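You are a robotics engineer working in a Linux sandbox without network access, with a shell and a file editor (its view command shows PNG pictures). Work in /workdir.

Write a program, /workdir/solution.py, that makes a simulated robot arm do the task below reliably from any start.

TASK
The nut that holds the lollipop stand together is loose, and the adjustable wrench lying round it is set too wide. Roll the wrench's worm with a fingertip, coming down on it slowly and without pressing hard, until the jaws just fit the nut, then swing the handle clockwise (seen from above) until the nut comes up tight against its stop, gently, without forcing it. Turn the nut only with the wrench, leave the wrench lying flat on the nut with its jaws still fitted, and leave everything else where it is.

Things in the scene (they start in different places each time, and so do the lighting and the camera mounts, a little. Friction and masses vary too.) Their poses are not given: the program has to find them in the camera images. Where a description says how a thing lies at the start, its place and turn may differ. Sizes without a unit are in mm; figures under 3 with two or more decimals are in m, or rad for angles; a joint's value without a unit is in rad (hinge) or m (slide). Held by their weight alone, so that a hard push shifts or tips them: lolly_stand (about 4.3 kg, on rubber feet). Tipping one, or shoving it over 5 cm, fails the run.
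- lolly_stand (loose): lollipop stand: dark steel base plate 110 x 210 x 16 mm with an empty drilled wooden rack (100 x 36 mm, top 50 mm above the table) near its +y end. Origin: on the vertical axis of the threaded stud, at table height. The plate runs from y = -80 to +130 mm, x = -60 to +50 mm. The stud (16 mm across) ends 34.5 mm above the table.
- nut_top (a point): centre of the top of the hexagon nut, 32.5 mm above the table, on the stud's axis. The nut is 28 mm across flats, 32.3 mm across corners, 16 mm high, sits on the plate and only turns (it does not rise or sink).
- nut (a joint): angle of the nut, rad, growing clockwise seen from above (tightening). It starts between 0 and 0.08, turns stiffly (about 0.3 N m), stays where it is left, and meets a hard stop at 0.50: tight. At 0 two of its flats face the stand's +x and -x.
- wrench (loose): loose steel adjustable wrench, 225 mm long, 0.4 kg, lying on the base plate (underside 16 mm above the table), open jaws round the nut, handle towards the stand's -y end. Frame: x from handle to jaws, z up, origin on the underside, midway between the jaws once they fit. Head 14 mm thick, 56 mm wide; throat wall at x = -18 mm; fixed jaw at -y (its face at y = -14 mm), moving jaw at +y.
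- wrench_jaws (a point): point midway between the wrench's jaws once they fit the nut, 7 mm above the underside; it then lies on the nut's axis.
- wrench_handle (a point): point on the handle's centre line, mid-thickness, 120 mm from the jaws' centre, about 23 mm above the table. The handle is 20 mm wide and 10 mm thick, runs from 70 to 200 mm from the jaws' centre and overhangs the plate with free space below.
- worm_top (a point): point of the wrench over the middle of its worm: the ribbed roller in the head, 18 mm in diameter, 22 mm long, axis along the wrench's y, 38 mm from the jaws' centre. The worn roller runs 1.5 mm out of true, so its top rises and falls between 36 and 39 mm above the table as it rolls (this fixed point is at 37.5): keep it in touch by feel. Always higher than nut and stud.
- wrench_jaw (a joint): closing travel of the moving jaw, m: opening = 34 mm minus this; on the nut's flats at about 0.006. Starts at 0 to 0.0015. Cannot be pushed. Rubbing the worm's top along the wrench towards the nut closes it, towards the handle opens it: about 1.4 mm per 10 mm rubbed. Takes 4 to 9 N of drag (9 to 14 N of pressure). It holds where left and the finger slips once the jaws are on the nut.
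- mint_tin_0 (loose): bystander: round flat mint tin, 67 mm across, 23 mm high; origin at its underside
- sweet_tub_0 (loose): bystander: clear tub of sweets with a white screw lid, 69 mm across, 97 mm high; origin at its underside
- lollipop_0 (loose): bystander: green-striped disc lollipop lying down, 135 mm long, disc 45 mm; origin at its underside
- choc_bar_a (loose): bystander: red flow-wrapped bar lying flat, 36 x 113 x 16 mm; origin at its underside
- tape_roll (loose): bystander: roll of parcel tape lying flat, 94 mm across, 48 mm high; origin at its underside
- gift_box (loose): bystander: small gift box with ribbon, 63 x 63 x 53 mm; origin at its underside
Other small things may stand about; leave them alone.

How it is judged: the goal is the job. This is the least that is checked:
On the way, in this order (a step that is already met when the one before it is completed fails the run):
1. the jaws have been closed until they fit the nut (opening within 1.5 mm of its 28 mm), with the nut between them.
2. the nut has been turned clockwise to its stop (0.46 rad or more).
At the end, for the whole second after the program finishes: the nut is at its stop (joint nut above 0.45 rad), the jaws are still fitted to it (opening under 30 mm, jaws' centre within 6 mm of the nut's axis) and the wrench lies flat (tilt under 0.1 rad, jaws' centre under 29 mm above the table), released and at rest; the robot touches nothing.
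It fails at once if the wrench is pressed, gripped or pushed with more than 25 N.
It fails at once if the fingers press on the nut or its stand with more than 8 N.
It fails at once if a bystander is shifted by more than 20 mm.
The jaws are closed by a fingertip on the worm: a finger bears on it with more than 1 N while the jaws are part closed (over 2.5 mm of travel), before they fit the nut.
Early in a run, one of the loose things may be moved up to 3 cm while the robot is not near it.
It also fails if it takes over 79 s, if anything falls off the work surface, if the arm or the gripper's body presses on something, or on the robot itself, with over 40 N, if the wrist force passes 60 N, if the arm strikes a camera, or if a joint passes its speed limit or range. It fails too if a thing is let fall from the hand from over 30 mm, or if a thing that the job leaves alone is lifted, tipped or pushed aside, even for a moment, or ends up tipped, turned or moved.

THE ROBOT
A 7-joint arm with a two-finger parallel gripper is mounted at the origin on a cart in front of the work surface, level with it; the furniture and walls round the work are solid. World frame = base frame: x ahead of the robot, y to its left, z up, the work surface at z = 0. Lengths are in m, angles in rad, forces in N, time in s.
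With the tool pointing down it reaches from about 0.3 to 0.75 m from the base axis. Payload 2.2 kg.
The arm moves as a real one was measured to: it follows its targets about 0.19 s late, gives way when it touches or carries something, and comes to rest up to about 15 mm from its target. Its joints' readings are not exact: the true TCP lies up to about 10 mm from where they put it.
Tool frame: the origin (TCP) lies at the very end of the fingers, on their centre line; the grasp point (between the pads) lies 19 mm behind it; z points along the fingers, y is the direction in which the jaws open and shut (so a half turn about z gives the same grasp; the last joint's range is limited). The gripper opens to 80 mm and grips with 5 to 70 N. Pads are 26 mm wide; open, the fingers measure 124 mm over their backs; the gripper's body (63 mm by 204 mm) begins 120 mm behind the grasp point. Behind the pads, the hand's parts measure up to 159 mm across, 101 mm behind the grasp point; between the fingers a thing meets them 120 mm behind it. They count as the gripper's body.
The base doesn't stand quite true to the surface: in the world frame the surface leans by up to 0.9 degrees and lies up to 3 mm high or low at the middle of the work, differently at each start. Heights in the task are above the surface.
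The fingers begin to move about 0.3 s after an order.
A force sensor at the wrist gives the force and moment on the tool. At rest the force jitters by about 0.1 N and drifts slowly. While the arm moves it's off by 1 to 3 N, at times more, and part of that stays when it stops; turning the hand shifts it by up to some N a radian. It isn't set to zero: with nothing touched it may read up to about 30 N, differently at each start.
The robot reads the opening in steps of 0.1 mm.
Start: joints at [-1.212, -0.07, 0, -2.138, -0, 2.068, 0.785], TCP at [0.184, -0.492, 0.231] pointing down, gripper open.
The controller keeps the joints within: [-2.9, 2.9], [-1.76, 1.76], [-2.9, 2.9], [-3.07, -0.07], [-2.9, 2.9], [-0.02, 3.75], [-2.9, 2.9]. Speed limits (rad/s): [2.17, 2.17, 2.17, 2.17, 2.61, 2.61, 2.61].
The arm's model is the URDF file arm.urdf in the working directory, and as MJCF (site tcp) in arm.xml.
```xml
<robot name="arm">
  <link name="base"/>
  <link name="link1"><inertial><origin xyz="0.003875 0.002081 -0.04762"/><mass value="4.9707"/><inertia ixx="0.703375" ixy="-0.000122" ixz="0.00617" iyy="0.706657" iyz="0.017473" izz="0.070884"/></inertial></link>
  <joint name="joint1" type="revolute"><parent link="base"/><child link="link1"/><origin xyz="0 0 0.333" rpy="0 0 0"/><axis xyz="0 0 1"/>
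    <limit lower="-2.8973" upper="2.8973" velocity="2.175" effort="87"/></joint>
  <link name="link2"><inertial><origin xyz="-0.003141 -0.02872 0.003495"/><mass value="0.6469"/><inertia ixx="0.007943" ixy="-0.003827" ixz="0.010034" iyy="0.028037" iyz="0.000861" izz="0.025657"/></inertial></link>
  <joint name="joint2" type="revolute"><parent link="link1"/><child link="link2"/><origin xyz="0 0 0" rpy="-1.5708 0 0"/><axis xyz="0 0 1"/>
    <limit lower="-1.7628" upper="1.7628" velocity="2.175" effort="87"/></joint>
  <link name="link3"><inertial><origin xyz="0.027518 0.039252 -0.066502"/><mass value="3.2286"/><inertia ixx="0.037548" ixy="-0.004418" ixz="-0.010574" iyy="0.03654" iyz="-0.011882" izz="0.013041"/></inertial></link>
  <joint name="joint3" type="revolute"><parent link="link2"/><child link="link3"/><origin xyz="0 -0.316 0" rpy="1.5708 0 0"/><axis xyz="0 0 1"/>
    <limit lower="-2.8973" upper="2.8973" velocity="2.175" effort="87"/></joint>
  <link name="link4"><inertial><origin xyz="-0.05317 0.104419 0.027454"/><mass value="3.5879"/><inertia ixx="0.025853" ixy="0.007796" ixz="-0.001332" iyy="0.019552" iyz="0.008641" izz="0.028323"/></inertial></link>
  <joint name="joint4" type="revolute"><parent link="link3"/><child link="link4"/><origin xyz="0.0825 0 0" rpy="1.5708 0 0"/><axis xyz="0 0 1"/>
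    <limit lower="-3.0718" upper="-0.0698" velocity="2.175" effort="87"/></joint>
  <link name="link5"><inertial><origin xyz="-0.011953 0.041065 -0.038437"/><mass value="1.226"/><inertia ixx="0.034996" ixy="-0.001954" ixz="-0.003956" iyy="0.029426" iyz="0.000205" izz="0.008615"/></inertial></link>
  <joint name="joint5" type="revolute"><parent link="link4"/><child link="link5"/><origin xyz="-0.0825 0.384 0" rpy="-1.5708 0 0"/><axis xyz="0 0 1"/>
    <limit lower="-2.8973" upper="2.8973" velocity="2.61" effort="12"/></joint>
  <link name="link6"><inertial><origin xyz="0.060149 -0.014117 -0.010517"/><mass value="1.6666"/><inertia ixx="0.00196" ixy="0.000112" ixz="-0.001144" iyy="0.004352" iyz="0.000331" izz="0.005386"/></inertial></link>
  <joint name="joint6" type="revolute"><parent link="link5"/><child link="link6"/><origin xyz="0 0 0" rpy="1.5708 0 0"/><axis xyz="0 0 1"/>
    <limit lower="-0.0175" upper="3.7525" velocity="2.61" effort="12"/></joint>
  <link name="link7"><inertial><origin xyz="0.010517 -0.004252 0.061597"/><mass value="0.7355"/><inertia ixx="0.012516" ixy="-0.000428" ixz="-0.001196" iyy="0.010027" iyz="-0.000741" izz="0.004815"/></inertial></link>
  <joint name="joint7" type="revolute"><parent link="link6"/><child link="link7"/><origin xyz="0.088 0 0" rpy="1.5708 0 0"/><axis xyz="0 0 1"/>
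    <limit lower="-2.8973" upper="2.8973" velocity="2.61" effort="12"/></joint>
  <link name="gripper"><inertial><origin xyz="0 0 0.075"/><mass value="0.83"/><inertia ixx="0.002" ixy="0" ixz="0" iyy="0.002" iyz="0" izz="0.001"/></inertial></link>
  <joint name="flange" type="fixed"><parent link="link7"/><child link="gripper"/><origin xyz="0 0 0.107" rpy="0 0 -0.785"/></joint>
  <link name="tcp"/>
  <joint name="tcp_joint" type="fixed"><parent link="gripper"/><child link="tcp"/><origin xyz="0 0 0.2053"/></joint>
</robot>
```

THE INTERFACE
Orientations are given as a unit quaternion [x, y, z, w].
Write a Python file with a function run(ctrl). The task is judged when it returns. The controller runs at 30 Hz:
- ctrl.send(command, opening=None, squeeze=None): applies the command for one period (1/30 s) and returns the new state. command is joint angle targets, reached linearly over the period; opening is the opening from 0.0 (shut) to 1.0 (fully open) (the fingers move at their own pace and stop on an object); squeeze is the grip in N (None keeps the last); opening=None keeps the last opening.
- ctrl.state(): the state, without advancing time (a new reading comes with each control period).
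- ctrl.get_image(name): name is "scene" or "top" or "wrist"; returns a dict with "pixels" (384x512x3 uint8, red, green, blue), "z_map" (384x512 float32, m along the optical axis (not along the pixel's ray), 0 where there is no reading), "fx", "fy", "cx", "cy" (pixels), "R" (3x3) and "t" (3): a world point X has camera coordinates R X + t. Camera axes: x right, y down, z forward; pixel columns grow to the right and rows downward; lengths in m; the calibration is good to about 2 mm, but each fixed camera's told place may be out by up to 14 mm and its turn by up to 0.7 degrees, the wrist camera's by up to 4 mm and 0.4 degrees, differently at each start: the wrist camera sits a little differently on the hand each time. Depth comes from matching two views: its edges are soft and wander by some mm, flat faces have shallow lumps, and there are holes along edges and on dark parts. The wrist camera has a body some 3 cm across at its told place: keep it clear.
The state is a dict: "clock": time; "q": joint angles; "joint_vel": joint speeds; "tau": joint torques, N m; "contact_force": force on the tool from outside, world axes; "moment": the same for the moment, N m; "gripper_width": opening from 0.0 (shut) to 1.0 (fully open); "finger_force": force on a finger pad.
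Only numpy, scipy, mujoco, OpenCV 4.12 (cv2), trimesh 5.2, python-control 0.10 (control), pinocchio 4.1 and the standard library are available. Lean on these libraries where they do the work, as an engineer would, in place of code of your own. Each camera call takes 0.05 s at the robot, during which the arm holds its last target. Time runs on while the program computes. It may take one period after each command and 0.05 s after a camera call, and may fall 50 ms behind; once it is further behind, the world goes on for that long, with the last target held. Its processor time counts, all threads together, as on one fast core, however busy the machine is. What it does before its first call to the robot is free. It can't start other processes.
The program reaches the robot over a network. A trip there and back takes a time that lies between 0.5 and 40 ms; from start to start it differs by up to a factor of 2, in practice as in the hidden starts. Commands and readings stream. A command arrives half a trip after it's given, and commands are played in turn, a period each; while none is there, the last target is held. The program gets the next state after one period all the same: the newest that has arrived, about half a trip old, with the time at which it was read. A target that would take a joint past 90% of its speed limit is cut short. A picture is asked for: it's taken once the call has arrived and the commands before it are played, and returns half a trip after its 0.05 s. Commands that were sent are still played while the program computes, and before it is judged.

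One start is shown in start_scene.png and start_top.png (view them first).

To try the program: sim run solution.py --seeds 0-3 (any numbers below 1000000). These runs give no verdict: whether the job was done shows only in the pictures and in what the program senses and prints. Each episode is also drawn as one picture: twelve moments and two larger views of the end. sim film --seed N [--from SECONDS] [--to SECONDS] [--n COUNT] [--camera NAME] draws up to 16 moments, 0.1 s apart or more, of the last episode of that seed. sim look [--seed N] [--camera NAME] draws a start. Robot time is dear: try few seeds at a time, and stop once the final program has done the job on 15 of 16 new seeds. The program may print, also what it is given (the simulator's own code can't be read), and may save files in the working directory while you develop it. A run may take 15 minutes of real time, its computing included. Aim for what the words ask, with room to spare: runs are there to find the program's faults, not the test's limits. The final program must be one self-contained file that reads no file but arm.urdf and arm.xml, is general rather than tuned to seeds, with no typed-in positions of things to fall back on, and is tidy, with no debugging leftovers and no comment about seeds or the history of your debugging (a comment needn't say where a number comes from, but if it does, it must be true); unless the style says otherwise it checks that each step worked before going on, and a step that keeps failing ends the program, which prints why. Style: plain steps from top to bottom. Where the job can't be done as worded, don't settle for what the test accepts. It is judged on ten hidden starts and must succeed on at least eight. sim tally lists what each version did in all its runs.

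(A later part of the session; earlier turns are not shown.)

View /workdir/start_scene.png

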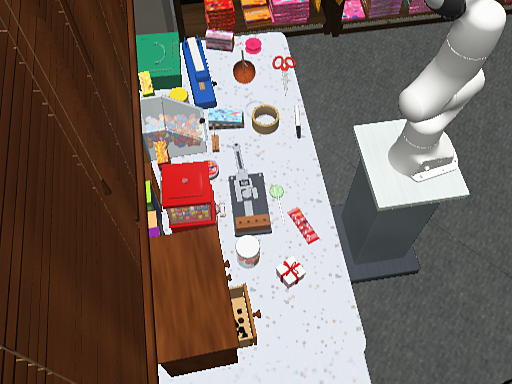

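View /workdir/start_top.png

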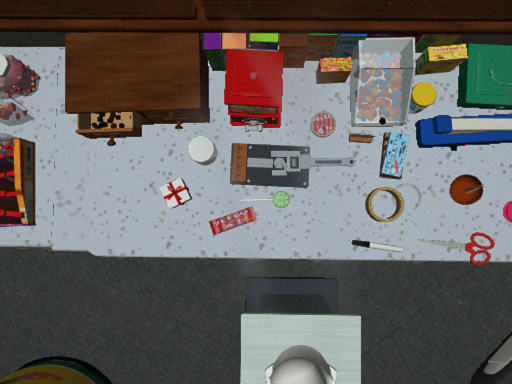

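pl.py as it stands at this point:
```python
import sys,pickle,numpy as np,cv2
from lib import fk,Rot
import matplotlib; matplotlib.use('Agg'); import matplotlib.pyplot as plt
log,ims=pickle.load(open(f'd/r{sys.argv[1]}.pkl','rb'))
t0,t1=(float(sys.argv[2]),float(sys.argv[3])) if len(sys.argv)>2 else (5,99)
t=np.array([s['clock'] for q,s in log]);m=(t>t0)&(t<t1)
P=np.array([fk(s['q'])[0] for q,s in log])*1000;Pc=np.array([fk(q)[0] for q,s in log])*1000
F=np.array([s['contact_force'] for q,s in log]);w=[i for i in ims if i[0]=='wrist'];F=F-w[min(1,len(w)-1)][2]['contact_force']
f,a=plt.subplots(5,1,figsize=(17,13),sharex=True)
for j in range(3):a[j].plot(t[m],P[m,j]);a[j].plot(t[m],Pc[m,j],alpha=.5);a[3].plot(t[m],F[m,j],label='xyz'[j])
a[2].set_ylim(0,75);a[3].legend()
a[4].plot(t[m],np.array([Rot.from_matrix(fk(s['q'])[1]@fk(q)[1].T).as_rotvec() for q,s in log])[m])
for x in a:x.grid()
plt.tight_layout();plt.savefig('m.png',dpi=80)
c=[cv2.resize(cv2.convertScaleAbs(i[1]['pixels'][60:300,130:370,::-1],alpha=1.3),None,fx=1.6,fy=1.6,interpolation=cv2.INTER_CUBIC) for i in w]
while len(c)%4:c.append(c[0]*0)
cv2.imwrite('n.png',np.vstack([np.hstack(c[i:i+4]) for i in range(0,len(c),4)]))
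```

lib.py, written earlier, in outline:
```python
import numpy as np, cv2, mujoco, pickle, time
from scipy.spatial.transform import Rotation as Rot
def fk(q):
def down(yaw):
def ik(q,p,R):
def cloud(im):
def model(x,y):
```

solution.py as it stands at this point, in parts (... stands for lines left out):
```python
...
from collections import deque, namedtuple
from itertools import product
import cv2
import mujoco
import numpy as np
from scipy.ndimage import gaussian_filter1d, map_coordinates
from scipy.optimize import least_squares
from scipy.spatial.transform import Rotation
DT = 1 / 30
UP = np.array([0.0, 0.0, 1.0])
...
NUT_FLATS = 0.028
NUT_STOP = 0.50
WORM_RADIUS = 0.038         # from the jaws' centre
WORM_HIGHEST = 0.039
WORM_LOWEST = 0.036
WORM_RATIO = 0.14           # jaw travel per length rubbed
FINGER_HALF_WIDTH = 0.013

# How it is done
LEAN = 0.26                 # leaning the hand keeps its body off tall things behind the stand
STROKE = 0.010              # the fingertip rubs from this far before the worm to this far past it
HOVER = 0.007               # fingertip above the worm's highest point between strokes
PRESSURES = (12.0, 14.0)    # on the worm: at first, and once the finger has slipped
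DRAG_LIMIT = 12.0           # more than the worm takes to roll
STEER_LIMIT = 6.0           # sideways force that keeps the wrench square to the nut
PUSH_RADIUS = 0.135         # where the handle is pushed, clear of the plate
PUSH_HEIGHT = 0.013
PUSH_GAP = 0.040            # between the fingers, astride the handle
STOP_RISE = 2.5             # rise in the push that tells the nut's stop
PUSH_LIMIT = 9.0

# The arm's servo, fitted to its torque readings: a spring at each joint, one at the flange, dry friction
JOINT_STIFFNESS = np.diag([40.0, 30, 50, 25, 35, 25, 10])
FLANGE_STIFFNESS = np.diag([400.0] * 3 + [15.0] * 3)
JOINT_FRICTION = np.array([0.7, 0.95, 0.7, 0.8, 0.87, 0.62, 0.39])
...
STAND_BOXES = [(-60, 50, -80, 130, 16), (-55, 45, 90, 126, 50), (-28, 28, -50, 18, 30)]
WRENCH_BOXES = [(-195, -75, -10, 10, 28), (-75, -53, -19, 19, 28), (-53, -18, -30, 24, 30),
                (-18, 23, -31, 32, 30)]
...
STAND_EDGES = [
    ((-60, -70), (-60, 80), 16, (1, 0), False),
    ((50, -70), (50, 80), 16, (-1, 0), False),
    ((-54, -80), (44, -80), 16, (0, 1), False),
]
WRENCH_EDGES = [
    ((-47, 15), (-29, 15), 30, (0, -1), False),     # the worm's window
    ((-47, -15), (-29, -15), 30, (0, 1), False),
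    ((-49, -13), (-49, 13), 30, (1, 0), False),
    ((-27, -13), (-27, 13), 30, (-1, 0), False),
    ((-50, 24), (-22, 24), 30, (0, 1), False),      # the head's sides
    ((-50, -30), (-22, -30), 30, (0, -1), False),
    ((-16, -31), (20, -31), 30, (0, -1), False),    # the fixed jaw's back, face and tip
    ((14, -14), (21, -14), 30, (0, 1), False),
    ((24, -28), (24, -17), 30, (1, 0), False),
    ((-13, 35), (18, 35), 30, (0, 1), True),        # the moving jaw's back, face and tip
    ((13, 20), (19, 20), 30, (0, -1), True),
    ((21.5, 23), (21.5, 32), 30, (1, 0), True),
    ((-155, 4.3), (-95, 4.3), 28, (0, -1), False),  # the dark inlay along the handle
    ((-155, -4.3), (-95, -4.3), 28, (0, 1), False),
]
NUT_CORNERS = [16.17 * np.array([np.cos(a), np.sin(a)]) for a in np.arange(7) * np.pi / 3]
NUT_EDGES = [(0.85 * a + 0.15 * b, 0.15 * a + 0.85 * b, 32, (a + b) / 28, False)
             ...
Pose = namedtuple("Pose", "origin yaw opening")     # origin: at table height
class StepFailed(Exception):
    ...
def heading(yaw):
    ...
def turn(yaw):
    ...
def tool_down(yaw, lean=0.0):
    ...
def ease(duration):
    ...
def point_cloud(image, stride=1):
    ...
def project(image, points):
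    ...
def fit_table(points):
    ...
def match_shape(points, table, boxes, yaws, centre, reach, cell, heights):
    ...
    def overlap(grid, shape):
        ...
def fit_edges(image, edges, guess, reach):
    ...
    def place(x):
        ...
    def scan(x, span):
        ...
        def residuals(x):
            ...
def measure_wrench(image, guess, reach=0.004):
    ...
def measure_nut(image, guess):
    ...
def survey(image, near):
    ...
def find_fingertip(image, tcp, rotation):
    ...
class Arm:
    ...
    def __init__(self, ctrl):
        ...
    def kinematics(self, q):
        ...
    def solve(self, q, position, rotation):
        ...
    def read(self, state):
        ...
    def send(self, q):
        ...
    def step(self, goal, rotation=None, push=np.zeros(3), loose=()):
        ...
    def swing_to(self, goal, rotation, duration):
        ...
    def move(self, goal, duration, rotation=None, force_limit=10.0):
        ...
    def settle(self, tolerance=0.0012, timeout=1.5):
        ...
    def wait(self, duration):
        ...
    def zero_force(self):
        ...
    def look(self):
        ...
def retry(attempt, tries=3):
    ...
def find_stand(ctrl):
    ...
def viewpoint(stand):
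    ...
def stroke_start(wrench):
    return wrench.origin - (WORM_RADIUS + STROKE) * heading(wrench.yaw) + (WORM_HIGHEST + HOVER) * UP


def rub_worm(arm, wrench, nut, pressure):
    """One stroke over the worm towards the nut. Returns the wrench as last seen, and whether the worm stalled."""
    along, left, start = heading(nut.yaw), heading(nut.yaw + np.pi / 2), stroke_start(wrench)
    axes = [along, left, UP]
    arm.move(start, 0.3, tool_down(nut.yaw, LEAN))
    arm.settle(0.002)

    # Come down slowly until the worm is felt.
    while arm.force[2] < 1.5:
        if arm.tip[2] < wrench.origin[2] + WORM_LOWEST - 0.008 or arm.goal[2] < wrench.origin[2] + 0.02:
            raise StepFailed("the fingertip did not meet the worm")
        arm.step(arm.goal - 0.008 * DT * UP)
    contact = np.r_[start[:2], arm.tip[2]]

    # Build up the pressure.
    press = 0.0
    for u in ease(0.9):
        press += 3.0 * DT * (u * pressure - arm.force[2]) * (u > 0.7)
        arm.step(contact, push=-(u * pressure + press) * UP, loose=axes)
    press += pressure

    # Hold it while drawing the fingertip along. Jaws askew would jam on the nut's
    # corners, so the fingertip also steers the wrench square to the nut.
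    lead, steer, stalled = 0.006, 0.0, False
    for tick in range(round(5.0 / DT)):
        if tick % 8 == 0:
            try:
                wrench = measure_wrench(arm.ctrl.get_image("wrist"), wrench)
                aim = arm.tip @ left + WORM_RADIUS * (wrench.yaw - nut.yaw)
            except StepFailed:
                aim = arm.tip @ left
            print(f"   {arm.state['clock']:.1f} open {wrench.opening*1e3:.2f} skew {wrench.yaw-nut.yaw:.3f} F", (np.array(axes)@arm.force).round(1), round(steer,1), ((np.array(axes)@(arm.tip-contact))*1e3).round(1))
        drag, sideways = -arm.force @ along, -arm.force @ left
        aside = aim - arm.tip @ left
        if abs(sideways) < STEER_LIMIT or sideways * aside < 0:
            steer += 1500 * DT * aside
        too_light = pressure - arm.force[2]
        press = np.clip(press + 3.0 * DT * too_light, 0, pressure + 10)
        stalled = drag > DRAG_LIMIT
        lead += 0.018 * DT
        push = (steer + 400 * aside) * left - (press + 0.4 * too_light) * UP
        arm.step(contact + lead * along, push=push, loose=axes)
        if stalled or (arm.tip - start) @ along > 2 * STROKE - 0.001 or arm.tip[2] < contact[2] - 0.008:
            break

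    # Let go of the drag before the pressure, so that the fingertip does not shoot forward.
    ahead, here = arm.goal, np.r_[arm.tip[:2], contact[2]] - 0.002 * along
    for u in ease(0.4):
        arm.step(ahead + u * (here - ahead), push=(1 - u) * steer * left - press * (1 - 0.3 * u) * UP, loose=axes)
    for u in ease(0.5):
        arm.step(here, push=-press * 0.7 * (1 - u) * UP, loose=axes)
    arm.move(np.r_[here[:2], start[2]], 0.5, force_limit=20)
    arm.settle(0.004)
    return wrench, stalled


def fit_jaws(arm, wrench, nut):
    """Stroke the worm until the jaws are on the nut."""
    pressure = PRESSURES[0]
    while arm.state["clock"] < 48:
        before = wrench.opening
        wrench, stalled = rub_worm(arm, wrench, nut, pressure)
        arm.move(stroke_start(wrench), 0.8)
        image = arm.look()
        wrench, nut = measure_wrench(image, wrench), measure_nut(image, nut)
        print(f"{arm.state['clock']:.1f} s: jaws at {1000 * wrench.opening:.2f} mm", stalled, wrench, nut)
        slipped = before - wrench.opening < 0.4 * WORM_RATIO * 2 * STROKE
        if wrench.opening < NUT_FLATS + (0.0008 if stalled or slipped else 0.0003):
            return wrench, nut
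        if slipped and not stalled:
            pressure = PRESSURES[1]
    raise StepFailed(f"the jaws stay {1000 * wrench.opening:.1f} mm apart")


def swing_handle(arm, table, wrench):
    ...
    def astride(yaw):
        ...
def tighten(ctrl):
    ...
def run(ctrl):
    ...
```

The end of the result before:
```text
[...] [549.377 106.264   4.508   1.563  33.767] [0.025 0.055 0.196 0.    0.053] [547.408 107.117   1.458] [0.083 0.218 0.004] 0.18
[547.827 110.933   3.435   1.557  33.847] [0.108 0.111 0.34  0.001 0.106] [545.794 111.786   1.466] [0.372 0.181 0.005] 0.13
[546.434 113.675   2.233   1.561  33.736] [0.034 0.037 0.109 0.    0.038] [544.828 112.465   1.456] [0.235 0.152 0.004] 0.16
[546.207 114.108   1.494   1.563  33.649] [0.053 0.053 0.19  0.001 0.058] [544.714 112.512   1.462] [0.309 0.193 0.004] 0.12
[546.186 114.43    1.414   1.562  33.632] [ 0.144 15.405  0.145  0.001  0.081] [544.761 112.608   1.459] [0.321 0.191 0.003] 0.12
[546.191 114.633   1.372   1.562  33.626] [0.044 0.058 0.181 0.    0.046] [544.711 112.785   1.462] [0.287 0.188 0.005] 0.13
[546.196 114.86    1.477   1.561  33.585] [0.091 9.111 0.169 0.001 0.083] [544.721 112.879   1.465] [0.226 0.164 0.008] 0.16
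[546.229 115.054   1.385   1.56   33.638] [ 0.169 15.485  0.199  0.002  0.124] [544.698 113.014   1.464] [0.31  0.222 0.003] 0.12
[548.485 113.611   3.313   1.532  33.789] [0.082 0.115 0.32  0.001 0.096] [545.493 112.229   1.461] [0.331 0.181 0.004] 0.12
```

```bash
cd /workdir; sed -i 's/steer += 1500 /steer += 2000 /' solution.py; cat solution.py harness.py > dev.py && sim run dev.py --seeds 1 && python3 pl.py $(ls -t d | head -1 | tr -dc 0-9)
```

View /workdir/m.png

```text
seed 1: ran (50.63 s, 0.37 s of it while the program computed)
  peaks (forces smoothed over 0.04 s; joint_speed as a share of its limit): {'wrist_N': 19.07, 'joint_speed': 0.31}
  printed:
    [-0.0062 -0.017   0.0077] Pose(origin=array([0.5472, 0.1073, 0.0025]), yaw=-0.060169971127106724, opening=0.033) Pose(origin=array([0.5494, 0.1062, 0.0044]), yaw=1.5625321497773996, opening=0.03377183319420798)
    [-0.0024 -0.0028  0.    ] Pose(origin=array([0.5478, 0.1109, 0.0034]), yaw=1.5572982302305516, opening=0.033854376013918254) Pose(origin=array([0.5457, 0.1119, 0.0034]), yaw=1.468229164725595, opening=0.033854376013918254)
       10.0 open 33.60 skew 0.088 F [-0.1 -1.6 10.7] 0.0 [ 0.6  1.6 -4.5]
       10.3 open 33.57 skew 0.089 F [-1.9 -2.4 13. ] 1.8 [ 0.8  1.9 -5.2]
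       10.7 open 33.57 skew 0.077 F [-3.2 -1.7 13.5] 3.5 [ 2.6  2.5 -5.4]
       11.0 open 33.59 skew 0.070 F [-5.4 -2.3 13.8] 4.8 [ 4.4  3.2 -5.5]
       11.3 open 33.59 skew 0.068 F [-7.2 -2.9 13.8] 6.1 [ 5.4  3.4 -5.5]
       11.7 open 33.54 skew 0.068 F [-9.2 -3.9 13.1] 7.4 [ 6.3  3.9 -5.4]
       12.0 open 32.71 skew 0.059 F [-8.8 -5.6 12.5] 8.6 [10.6  4.8 -5. ]
       12.3 open 31.87 skew 0.022 F [-9.  -4.6 12.4] 9.0 [14.8  6.9 -5.4]
       12.7 open 31.55 skew -0.013 F [-9.5 -3.9 12.8] 9.2 [16.7  8.  -5.3]
       13.0 open 31.18 skew -0.065 F [-10.5  -3.3  12.2] 8.5 [18.7  9.2 -5.1]
    15.8 s: jaws at 31.07 mm False Pose(origin=array([0.5481, 0.1133, 0.0036]), yaw=1.3857783176553244, opening=0.031074117926111075) Pose(origin=array([0.5457, 0.1125, 0.0034]), yaw=1.458253600645813, opening=0.033854376013918254)
       19.1 open 30.88 skew -0.050 F [-0.2 -2.3 10.5] 0.0 [-0.5  2.4 -4.1]
       19.4 open 30.89 skew -0.049 F [-1.9 -2.7 11.7] -1.0 [ 0.1  2.3 -4.5]
       19.7 open 30.88 skew -0.053 F [-3.4 -1.4 12. ] -2.0 [ 1.   2.4 -4.5]
       20.0 open 30.98 skew -0.055 F [-5.5 -0.1 12.2] -2.9 [ 2.   1.9 -4.5]
       20.4 open 30.88 skew -0.055 F [-7.7  0.9 12.2] -3.9 [ 2.9  1.4 -4.5]
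       20.7 open 30.92 skew -0.056 F [-9.3  1.3 12.6] -4.9 [ 3.6  1.1 -4.4]
       21.0 open 30.90 skew -0.055 F [-11.    2.5  12.6] -5.9 [ 4.4  0.6 -4.3]
    24.0 s: jaws at 31.12 mm True Pose(origin=array([0.5482, 0.1134, 0.0036]), yaw=1.3936901699371218, opening=0.031122946505089323) Pose(origin=array([0.5457, 0.1125, 0.0034]), yaw=1.4575850538922572, opening=0.033854376013918254)
       27.5 open 30.95 skew -0.053 F [ 0.  -1.1 10.5] 0.0 [-0.5  2.4 -3.9]
       27.8 open 30.90 skew -0.053 F [-1.8 -0.4 12.1] -1.0 [ 0.1  2.3 -4.2]
       28.1 open 30.90 skew -0.053 F [-3.3 -0.6 11.9] -2.1 [ 0.8  2.1 -4.2]
       28.5 open 30.93 skew -0.053 F [-5.7  0.5 12.1] -3.0 [ 1.7  1.7 -4.2]
       28.8 open 30.92 skew -0.053 F [-7.7  1.5 12.4] -3.9 [ 2.6  1.1 -4.2]
       29.1 open 30.88 skew -0.050 F [-9.2  2.9 12.2] -4.8 [ 3.4  0.5 -4.2]
       29.4 open 30.92 skew -0.048 F [-10.8   3.6  12.2] -5.8 [ 4.1  0.2 -4. ]
    32.4 s: jaws at 31.11 mm True Pose(origin=array([0.5482, 0.1135, 0.0036]), yaw=1.4966706128580072, opening=0.03111470235589453) Pose(origin=array([0.5457, 0.1125, 0.0034]), yaw=1.4578723166821574, opening=0.033854376013918254)
       35.9 open 30.90 skew 0.050 F [ 0.3 -1.2 11.2] 0.0 [-0.2  2.  -4.2]
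       36.2 open 30.89 skew 0.050 F [-1.8 -1.8 12.3] 1.0 [ 0.3  2.2 -4.7]
       36.5 open 30.94 skew 0.049 F [-3.6 -2.2 12.5] 2.0 [ 1.2  2.4 -4.7]
       36.9 open 30.97 skew 0.046 F [-6.  -2.8 12.6] 2.9 [ 2.   2.6 -4.7]
       37.2 open 30.93 skew 0.044 F [-7.8 -3.5 12.6] 3.8 [ 2.8  2.9 -4.8]
       37.5 open 30.98 skew 0.040 F [-9.6 -4.1 12.9] 4.6 [ 3.6  3.2 -4.8]
       37.9 open 30.86 skew 0.026 F [-11.3  -4.2  13.6] 5.3 [ 4.2  3.6 -5. ]
    40.8 s: jaws at 31.08 mm True Pose(origin=array([0.5483, 0.1135, 0.0036]), yaw=1.4888570536108585, opening=0.031079349300481975) Pose(origin=array([0.5457, 0.1124, 0.0034]), yaw=1.4618538185617445, opening=0.033854376013918254)
       44.2 open 30.89 skew 0.035 F [ 0.1 -1.4 10.6] 0.0 [-0.2  1.9 -4. ]
       44.6 open 30.94 skew 0.034 F [-2.1 -2.3 12.1] 0.7 [ 0.3  2.2 -4.5]
       44.9 open 30.94 skew 0.032 F [-4.  -2.7 12.3] 1.3 [ 1.1  2.4 -4.6]
       45.2 open 30.79 skew 0.034 F [-5.9 -2.7 12.4] 1.9 [ 1.9  2.6 -4.6]
       45.6 open 30.96 skew 0.030 F [-7.9 -3.5 12.7] 2.6 [ 2.8  2.8 -4.6]
       45.9 open 30.87 skew 0.028 F [-9.7 -3.3 12.5] 3.1 [ 3.5  3.  -4.6]
       46.2 open 30.94 skew 0.020 F [-11.   -3.5  12.8] 3.7 [ 4.2  3.2 -4.6]
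    49.2 s: jaws at 31.18 mm True Pose(origin=array([0.5484, 0.1135, 0.0036]), yaw=1.4853559398710565, opening=0.03118371069280905) Pose(origin=array([0.5457, 0.1124, 0.0034]), yaw=1.4607406872924538, opening=0.033854376013918254)
    Stopped: the jaws stay 31.2 mm apart
    log 23416
seed 1 drawn, picture: /workdir/pics/film_5_1.png
1 run
```

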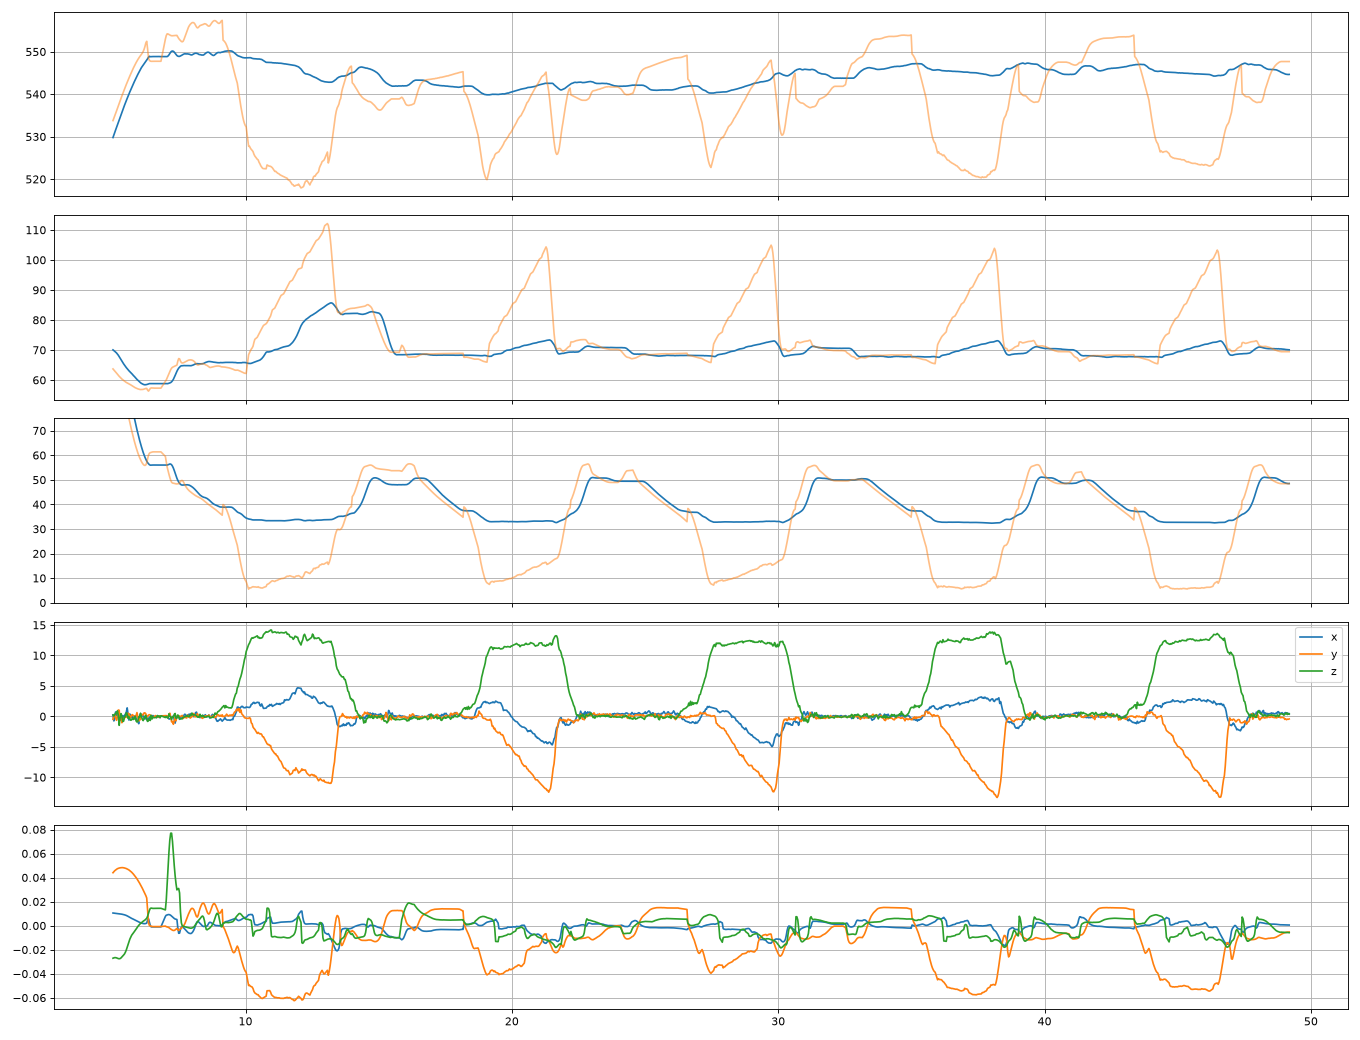

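```bash
cd /workdir; cat > a6.py <<'E'
from lib import *
import sys
np.set_printoptions(precision=1,suppress=True,linewidth=200)
log,ims=pickle.load(open('d/r23416.pkl','rb'))
t=np.array([s['clock'] for q,s in log]);G=lambda k:np.array([s[k] for q,s in log])
F=G('contact_force');Mo=G('moment');q=G('q');z=(t>7.5)&(t<8.5);F-=F[z].mean(0);Mo-=Mo[z].mean(0)
for i in np.where((t>8.6)&(t<23))[0][::5]:
    p,R,_=fk(q[i]);f=F[i-2:i+3].mean(0);m=Mo[i-2:i+3].mean(0)
    if f[2]>1:print(round(t[i],1),p*1e3,R.T@f,R.T@m*1e3,G('gripper_width')[i].round(4),G('finger_force')[i].round(1))
w=[i[1] for i in ims if i[0]=='wrist']
c=[cv2.resize(cv2.convertScaleAbs(w[k]['pixels'][120:280,165:325,::-1],alpha=1.4),None,fx=2.4,fy=2.4,interpolation=cv2.INTER_CUBIC) for k in(1,2,7,9,11,12,13,19)]
cv2.imwrite('n.png',np.vstack([np.hstack(c[i:i+4]) for i in range(0,len(c),4)]))
E
python3 a6.py; sim film --seed 1 --from 18 --to 22 --n 4
```

View /workdir/n.png

View /workdir/pics/film_5_1.png

```text
9.1 [549.9  65.8  38.9] [ 0.  -0.3 -1.6] [83.6 38.8 -4.9] 0.0053 0.7
9.3 [550.2  65.9  38.9] [ 0.1 -0.2 -1.6] [67.  10.4 -3.2] 0.0053 0.7
9.5 [550.2  65.9  38.9] [ 0.1 -0.3 -1.7] [43.2 23.  -5.1] 0.0053 0.8
9.6 [549.5  65.8  37.6] [ 0.9  1.2 -3.4] [-348.3  282.     9.6] 0.0053 1.6
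9.8 [548.9  65.8  36.4] [ 1.   2.7 -5.5] [-796.   366.8   24.3] 0.0053 2.8
10.0 [548.6  65.9  35. ] [ 0.1  3.6 -8.5] [-1205.2   132.3    37.3] 0.0053 4.8
10.2 [548.6  65.5  34. ] [ -0.4   4.7 -11.5] [-1409.6    54.8    55.7] 0.0053 6.0
10.4 [548.3  66.   33.7] [ -2.    5.6 -12. ] [-1638.6  -422.9    46.8] 0.0053 6.5
10.6 [548.2  66.9  33.7] [ -2.8   5.3 -11.9] [-1553.1  -674.2    55.4] 0.0053 6.6
10.8 [547.5  69.4  33.4] [ -4.1   5.2 -12.9] [-1592.8 -1106.7    40.8] 0.0053 7.0
11.0 [547.5  69.6  33.4] [ -5.1   5.8 -12.9] [-1662.8 -1421.     53.3] 0.0053 7.0
11.2 [547.3  70.2  33.4] [ -6.3   6.  -12.6] [-1753.6 -1813.2    63.4] 0.0053 7.0
11.4 [547.2  71.   33.3] [ -7.8   6.4 -12.5] [-1903.8 -2246.7    49.3] 0.0053 7.1
11.6 [547.   71.4  33.4] [ -8.8   6.9 -12.1] [-2059.2 -2497.8    54.4] 0.0053 7.0
11.8 [546.8  73.3  33.8] [ -8.4   7.7 -11.3] [-2336.4 -2465.3    45.3] 0.0053 6.6
12.0 [546.4  76.1  33.9] [ -8.4   8.3 -10.7] [-2424.9 -2442.     21.5] 0.0053 6.4
12.2 [544.9  79.7  33.4] [ -8.4   7.8 -11.4] [-2351.7 -2607.9    11.5] 0.0053 6.8
12.4 [544.4  81.4  33.5] [ -9.2   7.2 -11.4] [-2216.1 -2791.1    -6.8] 0.0053 6.3
12.6 [543.9  82.2  33.5] [ -9.6   6.9 -11.5] [-2089.5 -2997.7   -14.9] 0.0053 6.2
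12.8 [543.2  83.7  33.6] [-10.2   6.1 -11.2] [-1871.  -3207.8   -25.6] 0.0053 6.2
13.1 [542.9  85.1  33.8] [-10.6   5.8 -11. ] [-1738.1 -3379.3   -23. ] 0.0053 6.1
13.2 [542.9  85.7  33.9] [ -9.9   5.3 -10.7] [-1573.2 -3150.8   -31.8] 0.0053 6.0
13.4 [543.5  84.1  34.7] [-4.8  2.  -8.3] [ -586.6 -1501.6     3.6] 0.0053 4.3
13.6 [544.2  82.   35.2] [-0.2  0.1 -7. ] [ -7.2 -46.9   9.9] 0.0053 3.3
13.7 [544.3  82.1  35.4] [-0.1  0.1 -6. ] [ 50.7 -90.2   2.7] 0.0053 3.1
13.9 [544.9  82.2  36.1] [-0.3 -0.5 -3.7] [ 185.2 -176.    -5.1] 0.0053 1.9
14.1 [545.2  82.2  36.5] [-0.3 -0.8 -2.3] [ 274.2 -185.2   -0.5] 0.0053 1.4
18.3 [541.9  68.3  37.4] [-0.2 -0.  -1.4] [50.2  0.3 -1.7] 0.0053 0.7
18.5 [541.9  68.3  37.4] [-0.2 -0.  -1.6] [22.9 11.5  3.8] 0.0053 0.7
18.6 [541.3  68.2  36.8] [-0.   1.1 -2.4] [-301.6   97.8   13.5] 0.0053 1.3
18.8 [540.6  68.1  35.4] [ 0.6  2.5 -4.4] [-713.6  300.7   30.1] 0.0053 2.4
19.0 [539.9  68.2  34.1] [-0.1  4.2 -7.4] [-1235.1   181.5    54.1] 0.0053 4.2
19.2 [539.9  67.9  33. ] [ -0.5   4.9 -10.1] [-1431.1   141.8    43.9] 0.0053 5.7
19.4 [540.   68.6  33. ] [ -1.8   5.2 -10.2] [-1469.9  -334.2    64.7] 0.0053 5.7
19.6 [540.   68.8  33. ] [ -2.6   5.  -10.2] [-1438.1  -556.9    51.4] 0.0053 5.7
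19.8 [540.2  69.9  33. ] [ -4.1   4.1 -10.7] [-1246.5  -982.7    34.7] 0.0053 5.8
20.0 [540.5  70.2  33. ] [ -5.1   3.4 -11. ] [-1059.7 -1324.7    25.8] 0.0053 5.9
20.2 [540.9  70.8  32.9] [ -6.5   2.6 -11.5] [ -810.1 -1821.3    18.2] 0.0053 6.1
20.4 [541.2  71.3  33. ] [ -7.8   2.1 -11.5] [ -623.5 -2215.8     4.3] 0.0053 6.1
20.6 [541.6  71.7  33. ] [ -8.9   1.6 -11.8] [ -462.1 -2529.1     6. ] 0.0053 6.1
20.8 [541.8  72.3  33.2] [-10.1   1.2 -11.9] [ -346.6 -2855.5    -2.4] 0.0053 5.9
21.0 [542.1  72.6  33.2] [-11.1   0.6 -12.1] [ -137.6 -3177.2   -13.1] 0.0053 6.0
21.2 [542.5  73.   33.3] [-12.1   0.1 -12. ] [   40.9 -3517.2   -11.8] 0.0053 6.0
21.4 [542.5  73.4  33.3] [-12.6   0.1 -12.2] [   35.  -3694.4   -10.5] 0.0053 6.0
21.6 [542.5  72.2  33.1] [ -9.1   0.  -12.8] [    3.1 -2684.5    -4.7] 0.0053 6.2
21.7 [541.5  69.1  32.8] [ -2.2   1.7 -12.3] [-418.2 -514.    17.3] 0.0053 6.1
21.9 [541.1  68.9  33.6] [-0.6  1.9 -9.7] [-539.1 -117.6   20.6] 0.0053 4.9
22.0 [541.7  69.1  34.6] [-0.8  0.3 -6.5] [ -60.9 -204.8   -0.4] 0.0053 3.4
22.2 [542.4  69.3  36.1] [-0.8 -0.3 -3.3] [ 157.7 -234.7  -10. ] 0.0053 1.6
picture: /workdir/pics/part_0_1.png
```

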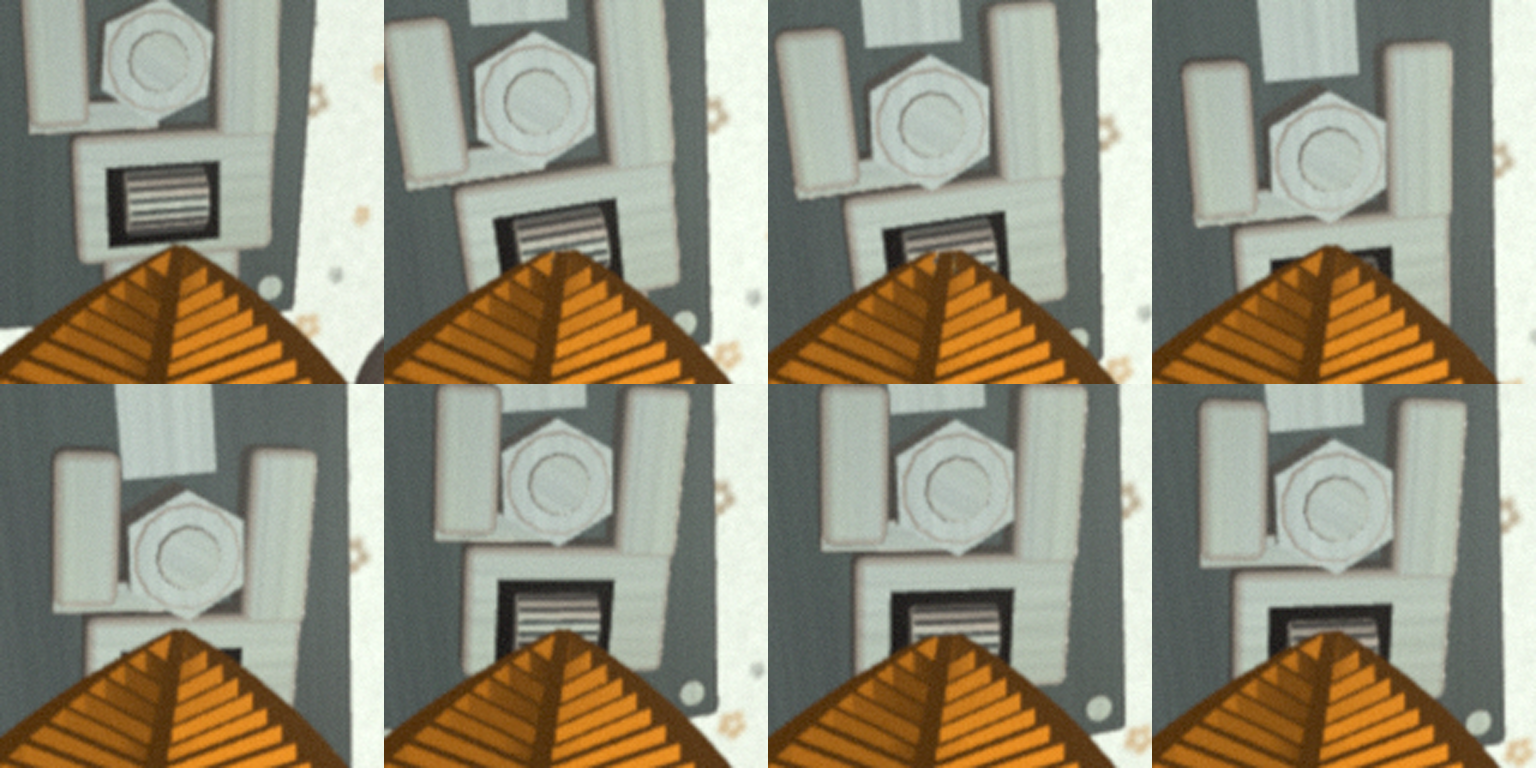

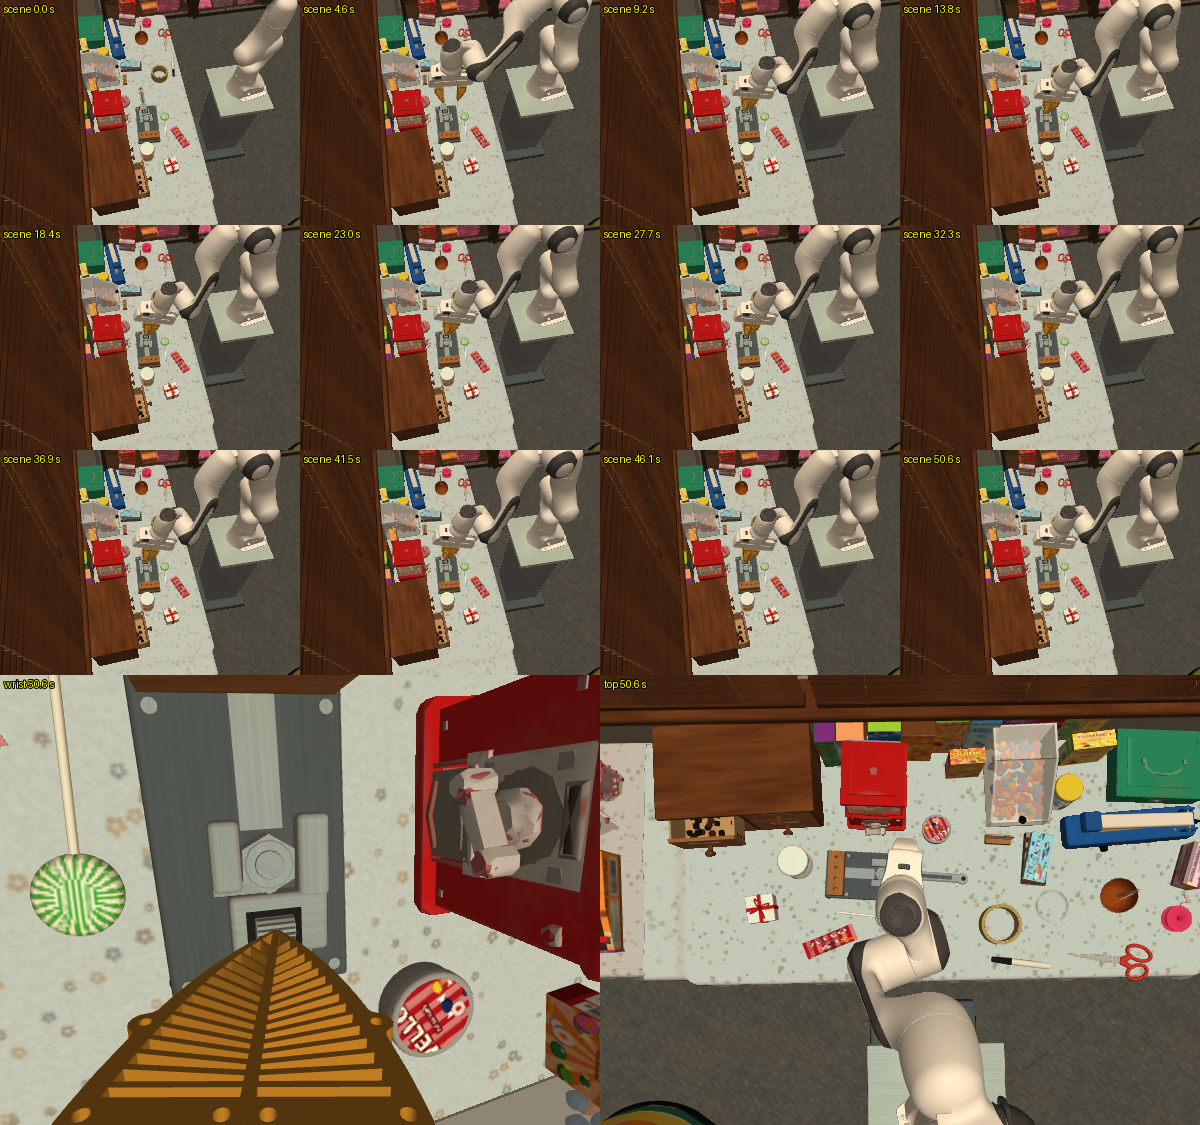

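```bash
cd /workdir; python3 - <<'E'
exec(open('ed.py').read())
between('STROKE = ','HOVER','STROKE = (-0.005, 0.011)    # the fingertip\'s middle rubs between these distances past the worm\n')
rep('PRESSURES = (12.0, 14.0)','PRESSURES = (10.5, 13.0)')
rep('(WORM_RADIUS + STROKE)','(WORM_RADIUS - STROKE[0])')
rep('0.4 * WORM_RATIO * 2 * STROKE','0.4 * WORM_RATIO * (STROKE[1] - STROKE[0])')
between('    lead, steer, stalled = 0.006','    for u in ease(0.5):','''    lead, steer, stall = 0.008, 0.0, 0.0
    for tick in range(round(5.0 / DT)):
        if tick % 6 == 0:
            try:
                wrench = measure_wrench(arm.ctrl.get_image("wrist"), wrench)
                aim = arm.tip @ left + STEER_LEVER * (wrench.yaw - nut.yaw)
            except StepFailed:
                aim = arm.tip @ left
            print(f"   {arm.state['clock']:.1f} open {wrench.opening*1e3:.2f} skew {wrench.yaw-nut.yaw:.3f} F", (np.array(axes)@arm.force).round(1), round(steer,1), ((np.array(axes)@(arm.tip-contact))*1e3).round(1))
        skew = (aim - arm.tip @ left) / STEER_LEVER
        square = abs(skew) < 0.015
        sideways = -np.sign(skew) * arm.force @ left
        if square or skew * steer < 0:
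            steer = 0.0
        elif sideways < STEER_LIMIT:
            steer += np.sign(skew) * (9.0 if sideways < 2.0 else 4.0) * DT

        if -arm.force @ along < DRAG_LIMIT:
            lead += 0.018 * DT
        else:
            stall += DT if square else DT / 5
        too_light = pressure - arm.force[2]
        press = np.clip(press + 3.0 * DT * too_light, 0, pressure + 10)
        arm.step(contact + lead * along, push=steer * left - (press + 0.4 * too_light) * UP, loose=axes)
        if stall > 0.3 or (arm.tip - start) @ along > STROKE[1] - STROKE[0] or arm.tip[2] < contact[2] - 0.008:
            break
    stalled = stall > 0.3

    # Let go of the drag before the pressure, so that the fingertip does not shoot forward.
    ahead, here = arm.goal, np.r_[arm.tip[:2], contact[2]] - 0.002 * along
    for u in ease(0.4):
        arm.step(ahead + u * (here - ahead), push=-press * (1 - 0.3 * u) * UP, loose=axes)
''')
rep('PUSH_RADIUS = 0.135','STEER_LEVER = 0.028         # sideways travel of the worm per radian of that\nPUSH_RADIUS = 0.135')
save()
E
cat solution.py harness.py > dev.py && sim run dev.py --seeds 1 && python3 pl.py $(ls -t d | head -1 | tr -dc 0-9)
```

View /workdir/m.png

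```text
seed 1: ran (54.13 s, 0.92 s of it while the program computed)
  peaks (forces smoothed over 0.04 s; joint_speed as a share of its limit): {'wrist_N': 17.16, 'joint_speed': 0.31}
  printed:
    [-0.0062 -0.017   0.0077] Pose(origin=array([0.5472, 0.1073, 0.0025]), yaw=-0.060169971127106724, opening=0.033) Pose(origin=array([0.5494, 0.1062, 0.0044]), yaw=1.5625321497773996, opening=0.03377183319420798)
    [-0.0024 -0.0028  0.    ] Pose(origin=array([0.5479, 0.1109, 0.0034]), yaw=1.5574692213529306, opening=0.03384278890950667) Pose(origin=array([0.5458, 0.1119, 0.0034]), yaw=1.4651724260582348, opening=0.03384278890950667)
       10.0 open 33.64 skew 0.097 F [ 0.9 -1.3  9.3] 0.0 [ 0.8  1.3 -3.2]
       10.2 open 33.65 skew 0.096 F [-2.  -2.2 11.3] 1.6 [ 1.7  1.6 -3.6]
       10.5 open 33.62 skew 0.089 F [-2.8 -1.8 11.5] 3.3 [ 3.5  2.  -3.7]
       10.8 open 33.63 skew 0.083 F [-4.6 -2.2 11.5] 4.7 [ 5.2  2.6 -3.9]
       11.0 open 33.44 skew 0.083 F [-5.2 -3.5 11.4] 5.5 [ 6.4  3.1 -3.9]
       11.3 open 33.09 skew 0.081 F [-5.5 -4.7 10.6] 6.3 [ 8.4  3.9 -4.1]
       11.5 open 32.74 skew 0.067 F [-6.6 -4.6 11.1] 7.1 [10.5  5.2 -4.6]
       11.8 open 32.43 skew 0.050 F [-6.9 -4.7 11.3] 7.9 [12.1  6.3 -5. ]
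       12.1 open 32.23 skew 0.024 F [-8.1 -4.7 12. ] 0.0 [13.8  7.4 -5.3]
       12.3 open 31.88 skew 0.022 F [-8.3 -0.6  9.9] 1.6 [14.9  6.1 -4.7]
    15.3 s: jaws at 31.80 mm False Pose(origin=array([0.5493, 0.1133, 0.0036]), yaw=1.4551777820020642, opening=0.03179692844125486) Pose(origin=array([0.5459, 0.1124, 0.0034]), yaw=1.4631393904205505, opening=0.03384278890950667)
       18.7 open 31.55 skew 0.004 F [ 0.6 -1.7  9.6] 0.0 [ 0.1  1.8 -3.2]
       18.9 open 31.49 skew 0.006 F [-1.8 -2.3 10.7] 0.0 [ 0.9  2.  -3.5]
       19.2 open 31.51 skew 0.004 F [-3.4 -2.2 10.7] 0.0 [ 1.4  2.2 -3.5]
       19.5 open 31.57 skew 0.003 F [-4.9 -2.6 10.6] 0.0 [ 2.   2.2 -3.4]
       19.7 open 31.58 skew 0.001 F [-6.4 -2.  10.8] 0.0 [ 2.5  2.1 -3.5]
       20.0 open 31.59 skew 0.001 F [-7.9 -1.5 11. ] 0.0 [ 3.1  2.  -3.5]
       20.2 open 31.60 skew -0.000 F [-9.2 -1.2 10.9] 0.0 [ 3.5  1.9 -3.5]
       20.5 open 31.39 skew -0.000 F [-9.9 -1.5 10.7] 0.0 [ 4.7  1.9 -3.4]
       20.8 open 31.20 skew 0.003 F [-11.   -1.2  11. ] 0.0 [ 5.7  1.9 -3.4]
       21.0 open 30.92 skew 0.007 F [-11.5  -1.5  11. ] 0.0 [ 7.3  2.  -3.3]
       21.3 open 30.57 skew 0.010 F [-11.9  -1.7  10.6] 0.0 [ 9.1  2.2 -3.1]
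       21.5 open 30.41 skew 0.014 F [-11.9  -1.1  11.2] 0.0 [10.2  2.2 -2.9]
       21.8 open 29.90 skew 0.026 F [-11.9  -1.   11.5] 0.0 [12.2  2.3 -2.5]
    24.6 s: jaws at 29.81 mm True Pose(origin=array([0.5469, 0.1135, 0.0036]), yaw=1.513460816413113, opening=0.029808495968929944) Pose(origin=array([0.5458, 0.1124, 0.0034]), yaw=1.4629567390195173, opening=0.03384278890950667)
       27.8 open 29.61 skew 0.064 F [ 0.1 -1.8 10. ] 0.0 [ 0.   2.  -3.3]
       28.1 open 29.67 skew 0.062 F [-1.8 -2.9 10.9] 1.1 [ 0.8  2.3 -3.7]
       28.3 open 29.62 skew 0.056 F [-3.6 -2.7 11.1] 1.9 [ 1.6  2.5 -3.7]
       28.6 open 29.64 skew 0.054 F [-5.6 -3.  11.1] 2.7 [ 2.2  2.7 -3.7]
       28.8 open 29.63 skew 0.052 F [-6.9 -3.3 11.1] 3.5 [ 2.7  2.8 -3.7]
       29.1 open 29.63 skew 0.049 F [-8.2 -4.2 11.3] 4.3 [ 3.2  3.1 -3.8]
       29.4 open 29.55 skew 0.025 F [-9.8 -3.8 12.6] 5.1 [ 3.7  3.7 -4.1]
       29.6 open 29.57 skew 0.013 F [-11.   -3.9  13. ] 5.9 [ 4.1  3.9 -4.1]
       29.9 open 29.48 skew -0.011 F [-10.7  -0.3   9.8] 0.6 [ 5.4  3.3 -2.9]
       30.1 open 28.88 skew 0.004 F [-10.5   0.2  10. ] 0.0 [ 8.8  3.3 -2.3]
       30.4 open 28.36 skew 0.013 F [-10.1  -1.1   9.5] 0.0 [13.4  3.8 -1.5]
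       30.7 open 28.26 skew 0.008 F [-10.4  -1.7   9.7] 0.0 [15.9  4.4 -1.6]
    33.5 s: jaws at 28.15 mm False Pose(origin=array([0.5458, 0.1136, 0.0025]), yaw=1.4639030526644952, opening=0.028154345347131533) Pose(origin=array([0.5457, 0.1124, 0.0034]), yaw=1.4548502708289273, opening=0.03384278890950667)
    46.8 s: swung 0.53 rad, push 2.3 N, 4.9 N at the end
    Stopped: too few edges are in view
    log 23416
seed 1 drawn, picture: /workdir/pics/film_6_1.png
1 run
```

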